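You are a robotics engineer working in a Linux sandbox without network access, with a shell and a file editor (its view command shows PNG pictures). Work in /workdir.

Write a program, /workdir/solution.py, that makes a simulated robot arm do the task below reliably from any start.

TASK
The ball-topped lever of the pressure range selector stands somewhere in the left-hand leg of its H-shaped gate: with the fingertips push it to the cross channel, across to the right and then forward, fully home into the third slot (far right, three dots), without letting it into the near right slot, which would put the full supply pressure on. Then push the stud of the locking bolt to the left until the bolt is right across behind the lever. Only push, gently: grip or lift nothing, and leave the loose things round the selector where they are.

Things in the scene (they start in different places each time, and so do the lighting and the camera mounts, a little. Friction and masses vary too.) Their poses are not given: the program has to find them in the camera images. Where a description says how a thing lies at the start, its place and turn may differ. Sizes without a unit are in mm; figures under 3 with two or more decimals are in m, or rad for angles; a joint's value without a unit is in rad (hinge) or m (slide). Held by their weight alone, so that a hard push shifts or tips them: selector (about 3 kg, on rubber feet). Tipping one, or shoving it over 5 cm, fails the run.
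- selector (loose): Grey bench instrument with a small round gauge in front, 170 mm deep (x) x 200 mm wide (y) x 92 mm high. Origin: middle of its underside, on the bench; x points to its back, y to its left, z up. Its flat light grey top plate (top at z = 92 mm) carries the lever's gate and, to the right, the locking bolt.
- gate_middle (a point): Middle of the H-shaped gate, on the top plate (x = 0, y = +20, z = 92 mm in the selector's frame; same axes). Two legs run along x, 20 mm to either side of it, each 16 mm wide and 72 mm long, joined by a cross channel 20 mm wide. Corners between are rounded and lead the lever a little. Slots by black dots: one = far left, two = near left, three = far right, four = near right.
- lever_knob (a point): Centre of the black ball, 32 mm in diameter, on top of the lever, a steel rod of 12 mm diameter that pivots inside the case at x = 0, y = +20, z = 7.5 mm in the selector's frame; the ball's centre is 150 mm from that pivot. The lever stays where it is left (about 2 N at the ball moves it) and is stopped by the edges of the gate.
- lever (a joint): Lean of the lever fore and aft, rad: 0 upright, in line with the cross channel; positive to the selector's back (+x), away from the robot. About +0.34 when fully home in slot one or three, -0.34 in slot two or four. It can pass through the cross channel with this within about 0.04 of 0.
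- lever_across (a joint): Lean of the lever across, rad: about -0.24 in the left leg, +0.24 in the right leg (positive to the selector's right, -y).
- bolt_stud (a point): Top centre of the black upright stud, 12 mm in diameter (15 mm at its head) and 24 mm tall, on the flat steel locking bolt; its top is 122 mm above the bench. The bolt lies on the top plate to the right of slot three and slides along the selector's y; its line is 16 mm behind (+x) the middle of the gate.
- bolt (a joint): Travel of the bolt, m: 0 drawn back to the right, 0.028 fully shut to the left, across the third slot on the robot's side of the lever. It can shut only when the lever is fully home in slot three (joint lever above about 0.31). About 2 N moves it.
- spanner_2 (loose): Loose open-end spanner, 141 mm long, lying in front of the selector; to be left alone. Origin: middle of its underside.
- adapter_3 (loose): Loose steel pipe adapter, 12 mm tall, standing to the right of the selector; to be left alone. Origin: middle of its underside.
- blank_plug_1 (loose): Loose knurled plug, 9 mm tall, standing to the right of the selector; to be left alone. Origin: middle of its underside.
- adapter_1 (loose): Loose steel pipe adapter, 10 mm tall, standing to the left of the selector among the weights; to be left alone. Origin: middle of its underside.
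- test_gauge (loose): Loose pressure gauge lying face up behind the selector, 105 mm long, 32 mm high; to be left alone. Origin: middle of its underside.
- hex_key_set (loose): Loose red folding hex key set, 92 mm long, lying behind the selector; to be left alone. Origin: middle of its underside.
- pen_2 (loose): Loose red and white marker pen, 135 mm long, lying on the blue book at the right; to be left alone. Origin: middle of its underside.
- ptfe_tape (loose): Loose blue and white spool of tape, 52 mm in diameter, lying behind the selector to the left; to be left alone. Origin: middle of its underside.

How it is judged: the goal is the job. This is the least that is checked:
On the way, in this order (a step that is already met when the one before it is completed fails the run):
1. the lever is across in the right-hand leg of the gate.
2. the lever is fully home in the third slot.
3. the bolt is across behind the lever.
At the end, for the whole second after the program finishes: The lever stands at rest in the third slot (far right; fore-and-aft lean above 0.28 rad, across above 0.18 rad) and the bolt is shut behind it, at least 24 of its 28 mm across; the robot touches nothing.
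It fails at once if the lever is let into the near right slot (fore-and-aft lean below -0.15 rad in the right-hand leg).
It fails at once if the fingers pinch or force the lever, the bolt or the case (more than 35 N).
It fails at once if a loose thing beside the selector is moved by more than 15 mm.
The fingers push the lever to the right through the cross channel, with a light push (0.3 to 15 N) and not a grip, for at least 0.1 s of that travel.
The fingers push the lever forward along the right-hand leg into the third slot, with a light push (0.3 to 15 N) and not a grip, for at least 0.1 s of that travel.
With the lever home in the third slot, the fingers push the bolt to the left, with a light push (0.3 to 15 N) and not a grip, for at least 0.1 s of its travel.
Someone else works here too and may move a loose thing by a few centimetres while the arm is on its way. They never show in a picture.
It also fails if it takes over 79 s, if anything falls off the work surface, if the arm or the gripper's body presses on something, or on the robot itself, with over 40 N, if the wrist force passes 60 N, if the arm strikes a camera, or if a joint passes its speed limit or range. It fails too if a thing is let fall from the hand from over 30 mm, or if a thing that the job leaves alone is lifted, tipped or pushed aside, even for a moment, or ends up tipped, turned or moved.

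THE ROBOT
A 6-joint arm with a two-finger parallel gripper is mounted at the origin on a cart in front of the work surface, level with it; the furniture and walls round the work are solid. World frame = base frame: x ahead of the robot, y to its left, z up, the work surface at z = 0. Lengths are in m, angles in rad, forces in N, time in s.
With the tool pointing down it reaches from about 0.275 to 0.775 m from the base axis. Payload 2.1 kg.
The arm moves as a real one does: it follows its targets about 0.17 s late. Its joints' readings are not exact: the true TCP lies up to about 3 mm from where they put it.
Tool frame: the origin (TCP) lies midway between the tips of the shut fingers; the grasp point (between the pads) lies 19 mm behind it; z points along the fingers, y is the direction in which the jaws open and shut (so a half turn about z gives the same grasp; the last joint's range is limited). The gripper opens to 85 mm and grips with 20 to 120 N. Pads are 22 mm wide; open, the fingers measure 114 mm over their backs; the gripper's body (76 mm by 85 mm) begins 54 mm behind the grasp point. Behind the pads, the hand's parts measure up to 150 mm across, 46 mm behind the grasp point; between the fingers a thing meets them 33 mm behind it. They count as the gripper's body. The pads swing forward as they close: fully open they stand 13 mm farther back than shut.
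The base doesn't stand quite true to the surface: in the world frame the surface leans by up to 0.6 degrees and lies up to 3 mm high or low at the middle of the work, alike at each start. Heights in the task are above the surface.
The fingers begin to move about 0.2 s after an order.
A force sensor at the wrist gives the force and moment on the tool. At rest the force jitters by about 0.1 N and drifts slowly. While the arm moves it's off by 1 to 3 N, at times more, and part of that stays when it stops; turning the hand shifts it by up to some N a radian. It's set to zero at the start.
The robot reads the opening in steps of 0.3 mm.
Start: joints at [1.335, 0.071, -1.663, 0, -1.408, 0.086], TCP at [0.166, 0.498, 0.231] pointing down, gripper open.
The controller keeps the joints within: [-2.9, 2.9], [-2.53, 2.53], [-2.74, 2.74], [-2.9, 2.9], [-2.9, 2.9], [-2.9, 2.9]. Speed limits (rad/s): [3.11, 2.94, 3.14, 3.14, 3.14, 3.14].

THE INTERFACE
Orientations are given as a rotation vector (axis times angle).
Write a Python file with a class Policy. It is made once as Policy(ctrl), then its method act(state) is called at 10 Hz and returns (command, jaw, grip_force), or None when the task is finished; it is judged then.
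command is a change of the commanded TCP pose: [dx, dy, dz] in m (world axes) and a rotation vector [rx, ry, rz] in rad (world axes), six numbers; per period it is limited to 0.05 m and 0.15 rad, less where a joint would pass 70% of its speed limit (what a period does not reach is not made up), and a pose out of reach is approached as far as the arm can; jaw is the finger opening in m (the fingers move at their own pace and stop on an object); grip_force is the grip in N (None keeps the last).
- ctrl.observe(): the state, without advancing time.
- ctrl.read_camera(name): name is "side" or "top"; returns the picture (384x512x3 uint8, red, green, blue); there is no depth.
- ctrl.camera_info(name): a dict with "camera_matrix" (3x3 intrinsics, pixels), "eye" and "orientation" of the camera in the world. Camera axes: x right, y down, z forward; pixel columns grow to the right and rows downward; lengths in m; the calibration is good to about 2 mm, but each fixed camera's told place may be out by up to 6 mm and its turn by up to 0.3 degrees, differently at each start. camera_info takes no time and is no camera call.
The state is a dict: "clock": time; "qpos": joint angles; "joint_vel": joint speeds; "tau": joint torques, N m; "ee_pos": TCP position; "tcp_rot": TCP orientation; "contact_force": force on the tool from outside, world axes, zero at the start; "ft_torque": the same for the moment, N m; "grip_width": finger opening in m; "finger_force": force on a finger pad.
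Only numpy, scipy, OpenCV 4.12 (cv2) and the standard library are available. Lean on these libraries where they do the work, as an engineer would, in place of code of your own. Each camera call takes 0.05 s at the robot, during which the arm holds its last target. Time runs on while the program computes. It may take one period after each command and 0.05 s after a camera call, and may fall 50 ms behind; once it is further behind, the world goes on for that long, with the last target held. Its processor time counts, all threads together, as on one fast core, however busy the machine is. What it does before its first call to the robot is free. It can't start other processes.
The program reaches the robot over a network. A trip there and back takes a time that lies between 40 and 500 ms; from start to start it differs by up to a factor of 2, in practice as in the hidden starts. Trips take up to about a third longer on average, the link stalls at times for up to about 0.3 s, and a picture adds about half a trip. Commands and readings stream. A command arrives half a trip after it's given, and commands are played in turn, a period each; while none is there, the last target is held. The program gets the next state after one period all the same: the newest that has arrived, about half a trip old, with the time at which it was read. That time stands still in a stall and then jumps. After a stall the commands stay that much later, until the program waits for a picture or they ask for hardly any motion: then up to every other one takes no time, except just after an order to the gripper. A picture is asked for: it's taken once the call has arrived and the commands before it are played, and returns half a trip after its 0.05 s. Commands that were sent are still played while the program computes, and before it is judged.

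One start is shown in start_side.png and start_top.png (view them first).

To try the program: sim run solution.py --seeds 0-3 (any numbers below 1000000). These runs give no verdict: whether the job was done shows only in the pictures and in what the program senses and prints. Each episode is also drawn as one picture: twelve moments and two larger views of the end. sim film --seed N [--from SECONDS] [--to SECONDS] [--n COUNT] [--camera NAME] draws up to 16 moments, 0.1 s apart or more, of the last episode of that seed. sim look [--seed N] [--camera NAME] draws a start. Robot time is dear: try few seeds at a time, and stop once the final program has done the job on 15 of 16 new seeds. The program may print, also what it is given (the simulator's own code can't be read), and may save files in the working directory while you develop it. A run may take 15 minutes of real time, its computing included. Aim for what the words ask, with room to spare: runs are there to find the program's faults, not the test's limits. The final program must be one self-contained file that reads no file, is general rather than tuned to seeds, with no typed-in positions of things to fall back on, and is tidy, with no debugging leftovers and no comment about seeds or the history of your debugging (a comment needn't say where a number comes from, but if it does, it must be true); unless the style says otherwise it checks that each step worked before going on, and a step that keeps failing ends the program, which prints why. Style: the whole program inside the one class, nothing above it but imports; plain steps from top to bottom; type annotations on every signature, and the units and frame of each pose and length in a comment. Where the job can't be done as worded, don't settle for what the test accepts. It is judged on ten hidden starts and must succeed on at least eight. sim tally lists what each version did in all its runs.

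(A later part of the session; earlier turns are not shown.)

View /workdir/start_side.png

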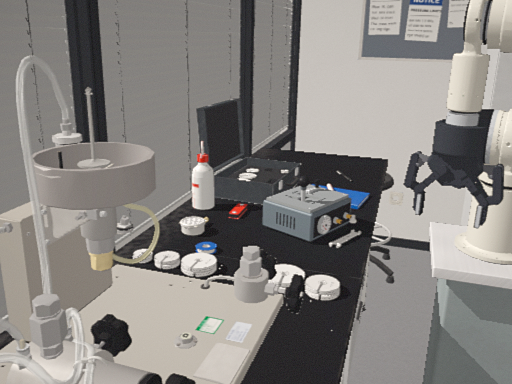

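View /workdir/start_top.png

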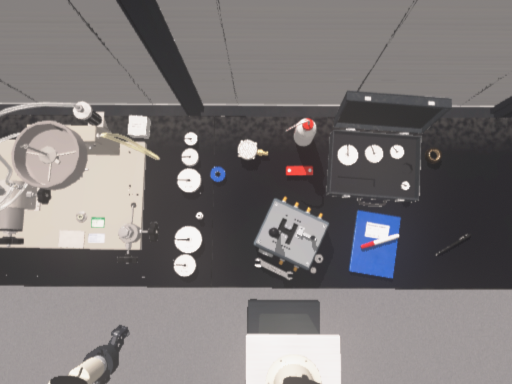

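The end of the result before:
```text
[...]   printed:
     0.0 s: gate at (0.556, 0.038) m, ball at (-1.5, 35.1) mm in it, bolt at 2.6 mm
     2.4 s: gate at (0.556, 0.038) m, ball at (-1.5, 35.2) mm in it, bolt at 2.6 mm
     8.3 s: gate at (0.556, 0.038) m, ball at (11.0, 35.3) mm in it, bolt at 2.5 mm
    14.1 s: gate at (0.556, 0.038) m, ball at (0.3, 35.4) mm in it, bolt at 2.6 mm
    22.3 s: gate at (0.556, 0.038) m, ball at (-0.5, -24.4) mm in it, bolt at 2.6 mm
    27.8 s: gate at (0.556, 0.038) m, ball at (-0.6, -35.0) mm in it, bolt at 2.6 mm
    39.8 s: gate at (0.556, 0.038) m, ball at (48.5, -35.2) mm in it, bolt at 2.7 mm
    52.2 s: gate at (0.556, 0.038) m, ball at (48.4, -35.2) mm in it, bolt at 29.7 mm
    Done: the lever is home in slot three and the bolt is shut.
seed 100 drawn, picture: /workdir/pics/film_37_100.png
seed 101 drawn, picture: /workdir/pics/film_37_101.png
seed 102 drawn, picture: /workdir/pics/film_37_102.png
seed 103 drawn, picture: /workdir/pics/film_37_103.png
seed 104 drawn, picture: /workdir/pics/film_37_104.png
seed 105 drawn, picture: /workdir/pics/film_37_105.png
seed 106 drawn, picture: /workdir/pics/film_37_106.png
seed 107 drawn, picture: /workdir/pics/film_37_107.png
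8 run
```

```bash
cd /workdir; sim run solution.py --seeds 108-115 | sed 's/ (forces smoothed.*limit)//'; sim tally; python - <<'E'
import cv2,glob,numpy as np
o=[]
for s in range(100,116):
    a=cv2.imread(sorted(glob.glob('pics/film_*_%d.png'%s))[-1]);a=a[675:,:600]
    o.append(cv2.resize(a[170:330,240:400],None,fx=2.5,fy=2.5,interpolation=cv2.INTER_CUBIC))
cv2.imwrite('a.png',np.vstack([np.hstack(o[i:i+4]) for i in range(0,16,4)]))
E
```

View /workdir/a.png

```text
seed 108: ran (45.23 s, 0.92 s of it while the program computed)
  peaks: {'wrist_N': 6.21, 'joint_speed': 0.45}
  printed:
     0.0 s: gate at (0.585, 0.034) m, ball at (-23.4, 35.3) mm in it, bolt at 2.2 mm
     2.4 s: gate at (0.585, 0.034) m, ball at (-23.3, 35.5) mm in it, bolt at 2.1 mm
     8.3 s: gate at (0.585, 0.034) m, ball at (-0.6, 35.5) mm in it, bolt at 2.1 mm
    16.5 s: gate at (0.585, 0.034) m, ball at (-2.5, -27.2) mm in it, bolt at 2.1 mm
    21.9 s: gate at (0.585, 0.034) m, ball at (-2.0, -35.1) mm in it, bolt at 2.1 mm
    33.7 s: gate at (0.585, 0.034) m, ball at (48.2, -33.3) mm in it, bolt at 2.3 mm
    43.6 s: gate at (0.585, 0.034) m, ball at (48.2, -33.5) mm in it, bolt at 28.7 mm
    Done: the lever is home in slot three and the bolt is shut.
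seed 109: ran (48.13 s, 0.88 s of it while the program computed)
  peaks: {'wrist_N': 6.29, 'joint_speed': 0.45}
  printed:
     0.0 s: gate at (0.570, 0.103) m, ball at (8.7, 35.1) mm in it, bolt at 1.4 mm
     2.3 s: gate at (0.570, 0.103) m, ball at (8.8, 35.1) mm in it, bolt at 1.4 mm
     8.8 s: gate at (0.570, 0.103) m, ball at (-2.4, 35.1) mm in it, bolt at 1.4 mm
    17.1 s: gate at (0.570, 0.103) m, ball at (-2.9, -29.9) mm in it, bolt at 1.4 mm
    22.6 s: gate at (0.570, 0.103) m, ball at (-2.8, -35.8) mm in it, bolt at 1.5 mm
    35.8 s: gate at (0.570, 0.103) m, ball at (48.6, -34.8) mm in it, bolt at 1.5 mm
    46.4 s: gate at (0.570, 0.103) m, ball at (48.7, -34.8) mm in it, bolt at 28.5 mm
    Done: the lever is home in slot three and the bolt is shut.
seed 110: ran (52.26 s, 0.92 s of it while the program computed)
  peaks: {'wrist_N': 6.27, 'joint_speed': 0.45}
  printed:
     0.0 s: gate at (0.524, 0.200) m, ball at (-23.5, 33.9) mm in it, bolt at 0.6 mm
     2.0 s: gate at (0.524, 0.200) m, ball at (-23.5, 33.9) mm in it, bolt at 0.6 mm
     8.0 s: gate at (0.524, 0.200) m, ball at (-9.5, 33.5) mm in it, bolt at 0.5 mm
    13.3 s: gate at (0.524, 0.200) m, ball at (0.1, 33.5) mm in it, bolt at 0.5 mm
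    21.4 s: gate at (0.524, 0.200) m, ball at (-0.2, -18.8) mm in it, bolt at 0.6 mm
    27.2 s: gate at (0.524, 0.200) m, ball at (-1.3, -35.3) mm in it, bolt at 0.6 mm
    39.3 s: gate at (0.524, 0.200) m, ball at (49.1, -34.9) mm in it, bolt at 1.5 mm
    50.6 s: gate at (0.524, 0.200) m, ball at (49.1, -35.0) mm in it, bolt at 28.2 mm
    Done: the lever is home in slot three and the bolt is shut.
seed 111: ran (50.22 s, 0.85 s of it while the program computed)
  peaks: {'wrist_N': 6.7, 'joint_speed': 0.46}
  printed:
     0.0 s: gate at (0.532, 0.072) m, ball at (23.9, 35.8) mm in it, bolt at 4.2 mm
     2.3 s: gate at (0.533, 0.072) m, ball at (23.4, 36.4) mm in it, bolt at 4.8 mm
     9.1 s: gate at (0.532, 0.072) m, ball at (2.4, 35.6) mm in it, bolt at 4.4 mm
    17.3 s: gate at (0.532, 0.072) m, ball at (3.0, -25.2) mm in it, bolt at 4.4 mm
    23.1 s: gate at (0.532, 0.072) m, ball at (2.3, -34.5) mm in it, bolt at 4.5 mm
    36.0 s: gate at (0.532, 0.072) m, ball at (48.8, -34.0) mm in it, bolt at 4.8 mm
    48.5 s: gate at (0.532, 0.072) m, ball at (49.0, -34.5) mm in it, bolt at 29.5 mm
    Done: the lever is home in slot three and the bolt is shut.
seed 112: ran (47.1 s, 0.79 s of it while the program computed)
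  peaks: {'wrist_N': 6.97, 'joint_speed': 0.45}
  printed:
     0.0 s: gate at (0.546, 0.174) m, ball at (-37.2, 34.5) mm in it, bolt at 3.3 mm
     2.3 s: gate at (0.546, 0.174) m, ball at (-37.2, 34.6) mm in it, bolt at 3.3 mm
     8.8 s: gate at (0.547, 0.173) m, ball at (-0.9, 34.7) mm in it, bolt at 3.4 mm
    17.2 s: gate at (0.547, 0.174) m, ball at (-0.8, -15.4) mm in it, bolt at 3.3 mm
    23.1 s: gate at (0.547, 0.174) m, ball at (-0.3, -34.8) mm in it, bolt at 3.2 mm
    35.1 s: gate at (0.547, 0.174) m, ball at (48.8, -34.4) mm in it, bolt at 3.3 mm
    45.4 s: gate at (0.547, 0.174) m, ball at (48.7, -34.5) mm in it, bolt at 27.5 mm
    Done: the lever is home in slot three and the bolt is shut.
seed 113: ran (53.5 s, 1.13 s of it while the program computed)
  peaks: {'wrist_N': 6.5, 'joint_speed': 0.46}
  printed:
     0.0 s: gate at (0.525, 0.015) m, ball at (-3.8, 32.7) mm in it, bolt at 3.5 mm
     2.3 s: gate at (0.525, 0.015) m, ball at (-3.8, 32.7) mm in it, bolt at 3.4 mm
     8.0 s: gate at (0.525, 0.015) m, ball at (14.6, 33.1) mm in it, bolt at 3.5 mm
    13.9 s: gate at (0.525, 0.015) m, ball at (0.4, 33.1) mm in it, bolt at 3.5 mm
    22.0 s: gate at (0.525, 0.015) m, ball at (0.6, -18.0) mm in it, bolt at 3.5 mm
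    27.6 s: gate at (0.525, 0.015) m, ball at (0.3, -34.2) mm in it, bolt at 3.5 mm
    39.7 s: gate at (0.525, 0.015) m, ball at (48.5, -34.1) mm in it, bolt at 3.5 mm
    51.8 s: gate at (0.525, 0.015) m, ball at (48.8, -34.0) mm in it, bolt at 29.5 mm
    Done: the lever is home in slot three and the bolt is shut.
seed 114: ran (52.83 s, 1.1 s of it while the program computed)
  peaks: {'wrist_N': 6.74, 'joint_speed': 0.46}
  printed:
     0.0 s: gate at (0.518, 0.113) m, ball at (9.4, 33.5) mm in it, bolt at 1.9 mm
     2.1 s: gate at (0.518, 0.113) m, ball at (9.5, 33.5) mm in it, bolt at 1.9 mm
     8.5 s: gate at (0.518, 0.113) m, ball at (-10.6, 33.7) mm in it, bolt at 1.9 mm
    13.8 s: gate at (0.518, 0.113) m, ball at (-0.1, 33.5) mm in it, bolt at 1.9 mm
    22.0 s: gate at (0.518, 0.113) m, ball at (-1.8, -25.1) mm in it, bolt at 2.2 mm
    27.8 s: gate at (0.518, 0.113) m, ball at (-1.6, -34.8) mm in it, bolt at 2.1 mm
    40.5 s: gate at (0.518, 0.113) m, ball at (48.5, -33.8) mm in it, bolt at 2.1 mm
    51.2 s: gate at (0.518, 0.113) m, ball at (48.4, -33.9) mm in it, bolt at 28.9 mm
    Done: the lever is home in slot three and the bolt is shut.
seed 115: ran (52.82 s, 0.95 s of it while the program computed)
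  peaks: {'wrist_N': 6.35, 'joint_speed': 0.46}
  printed:
     0.0 s: gate at (0.527, 0.064) m, ball at (-44.8, 34.7) mm in it, bolt at 3.4 mm
     2.3 s: gate at (0.527, 0.064) m, ball at (-44.8, 34.8) mm in it, bolt at 3.4 mm
     9.0 s: gate at (0.527, 0.064) m, ball at (-3.3, 35.3) mm in it, bolt at 3.4 mm
    14.0 s: gate at (0.527, 0.064) m, ball at (-0.1, 35.2) mm in it, bolt at 3.4 mm
    22.2 s: gate at (0.527, 0.064) m, ball at (-0.8, -21.9) mm in it, bolt at 3.5 mm
    28.2 s: gate at (0.527, 0.064) m, ball at (-0.9, -34.5) mm in it, bolt at 3.5 mm
    39.7 s: gate at (0.527, 0.064) m, ball at (48.1, -33.6) mm in it, bolt at 3.6 mm
    51.1 s: gate at (0.527, 0.064) m, ball at (48.0, -33.7) mm in it, bolt at 28.9 mm
    Done: the lever is home in slot three and the bolt is shut.
seed 108 drawn, picture: /workdir/pics/film_45_108.png
seed 109 drawn, picture: /workdir/pics/film_45_109.png
seed 110 drawn, picture: /workdir/pics/film_45_110.png
seed 111 drawn, picture: /workdir/pics/film_45_111.png
seed 112 drawn, picture: /workdir/pics/film_45_112.png
seed 113 drawn, picture: /workdir/pics/film_45_113.png
seed 114 drawn, picture: /workdir/pics/film_45_114.png
seed 115 drawn, picture: /workdir/pics/film_45_115.png
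8 run
version 1, probe.py: 16 runs, on seeds 0-15; peak wrist force 0 N, highest fall 0 mm, largest shift of a thing to be left alone 0 mm
version 2, exp.py: 1 runs, on seeds 0; peak wrist force 42 N, highest fall 0 mm, largest shift of a thing to be left alone 0 mm
version 3, exp2.py: 1 runs, on seeds 0; peak wrist force 1 N, highest fall 0 mm, largest shift of a thing to be left alone 0 mm
version 4, dev.py: 3 runs, on seeds 0-2; peak wrist force 6 N, highest fall 0 mm, largest shift of a thing to be left alone 0 mm
version 5, dev.py: 8 runs, on seeds 8-15; peak wrist force 7 N, highest fall 0 mm, largest shift of a thing to be left alone 0 mm
version 6, solution.py as it stands: 16 runs, on seeds 100-115; peak wrist force 7 N, highest fall 0 mm, largest shift of a thing to be left alone 0 mm
```

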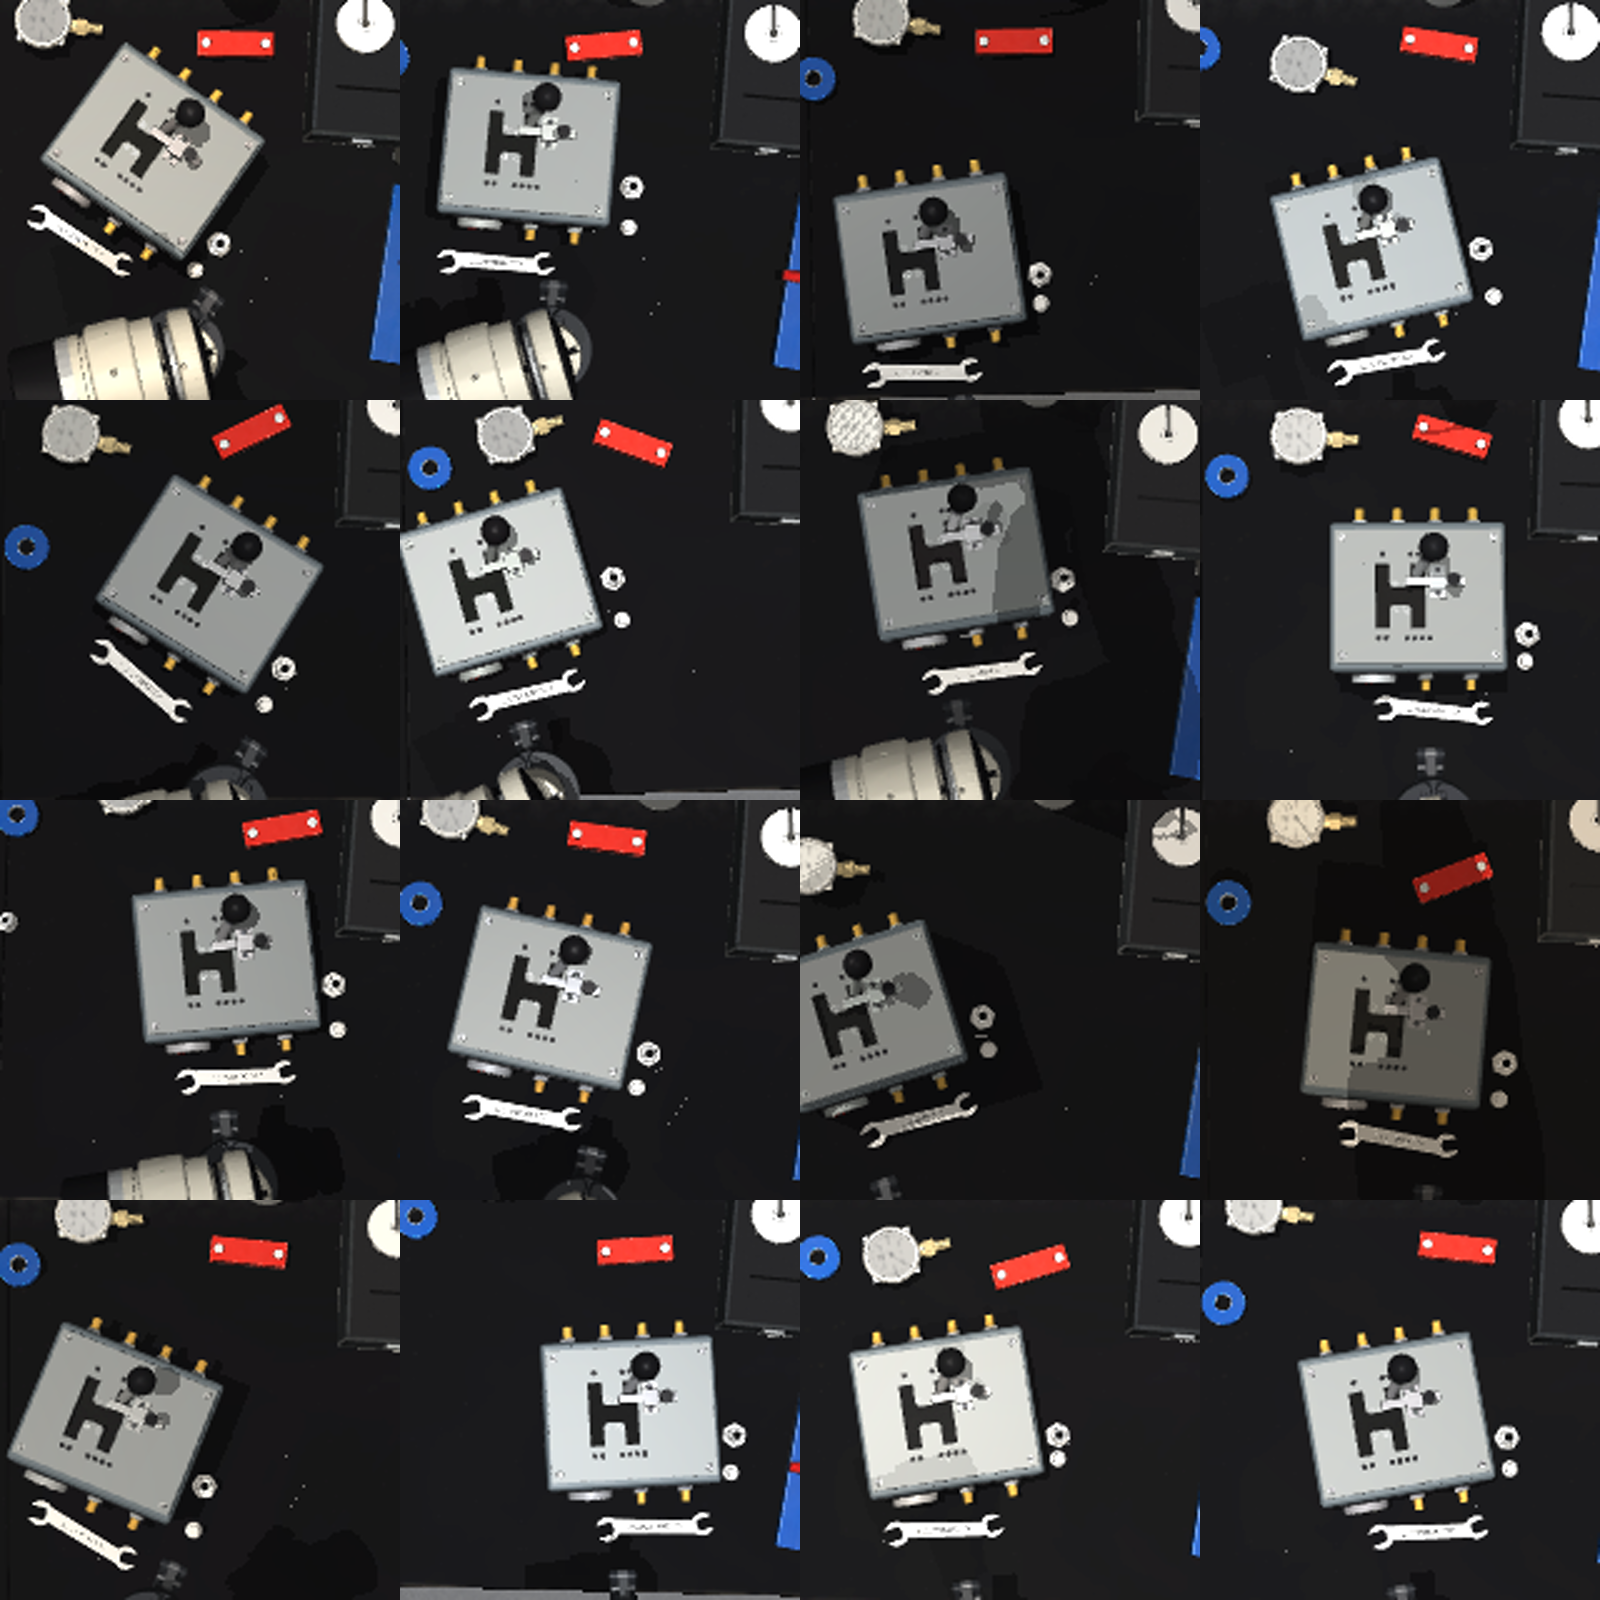

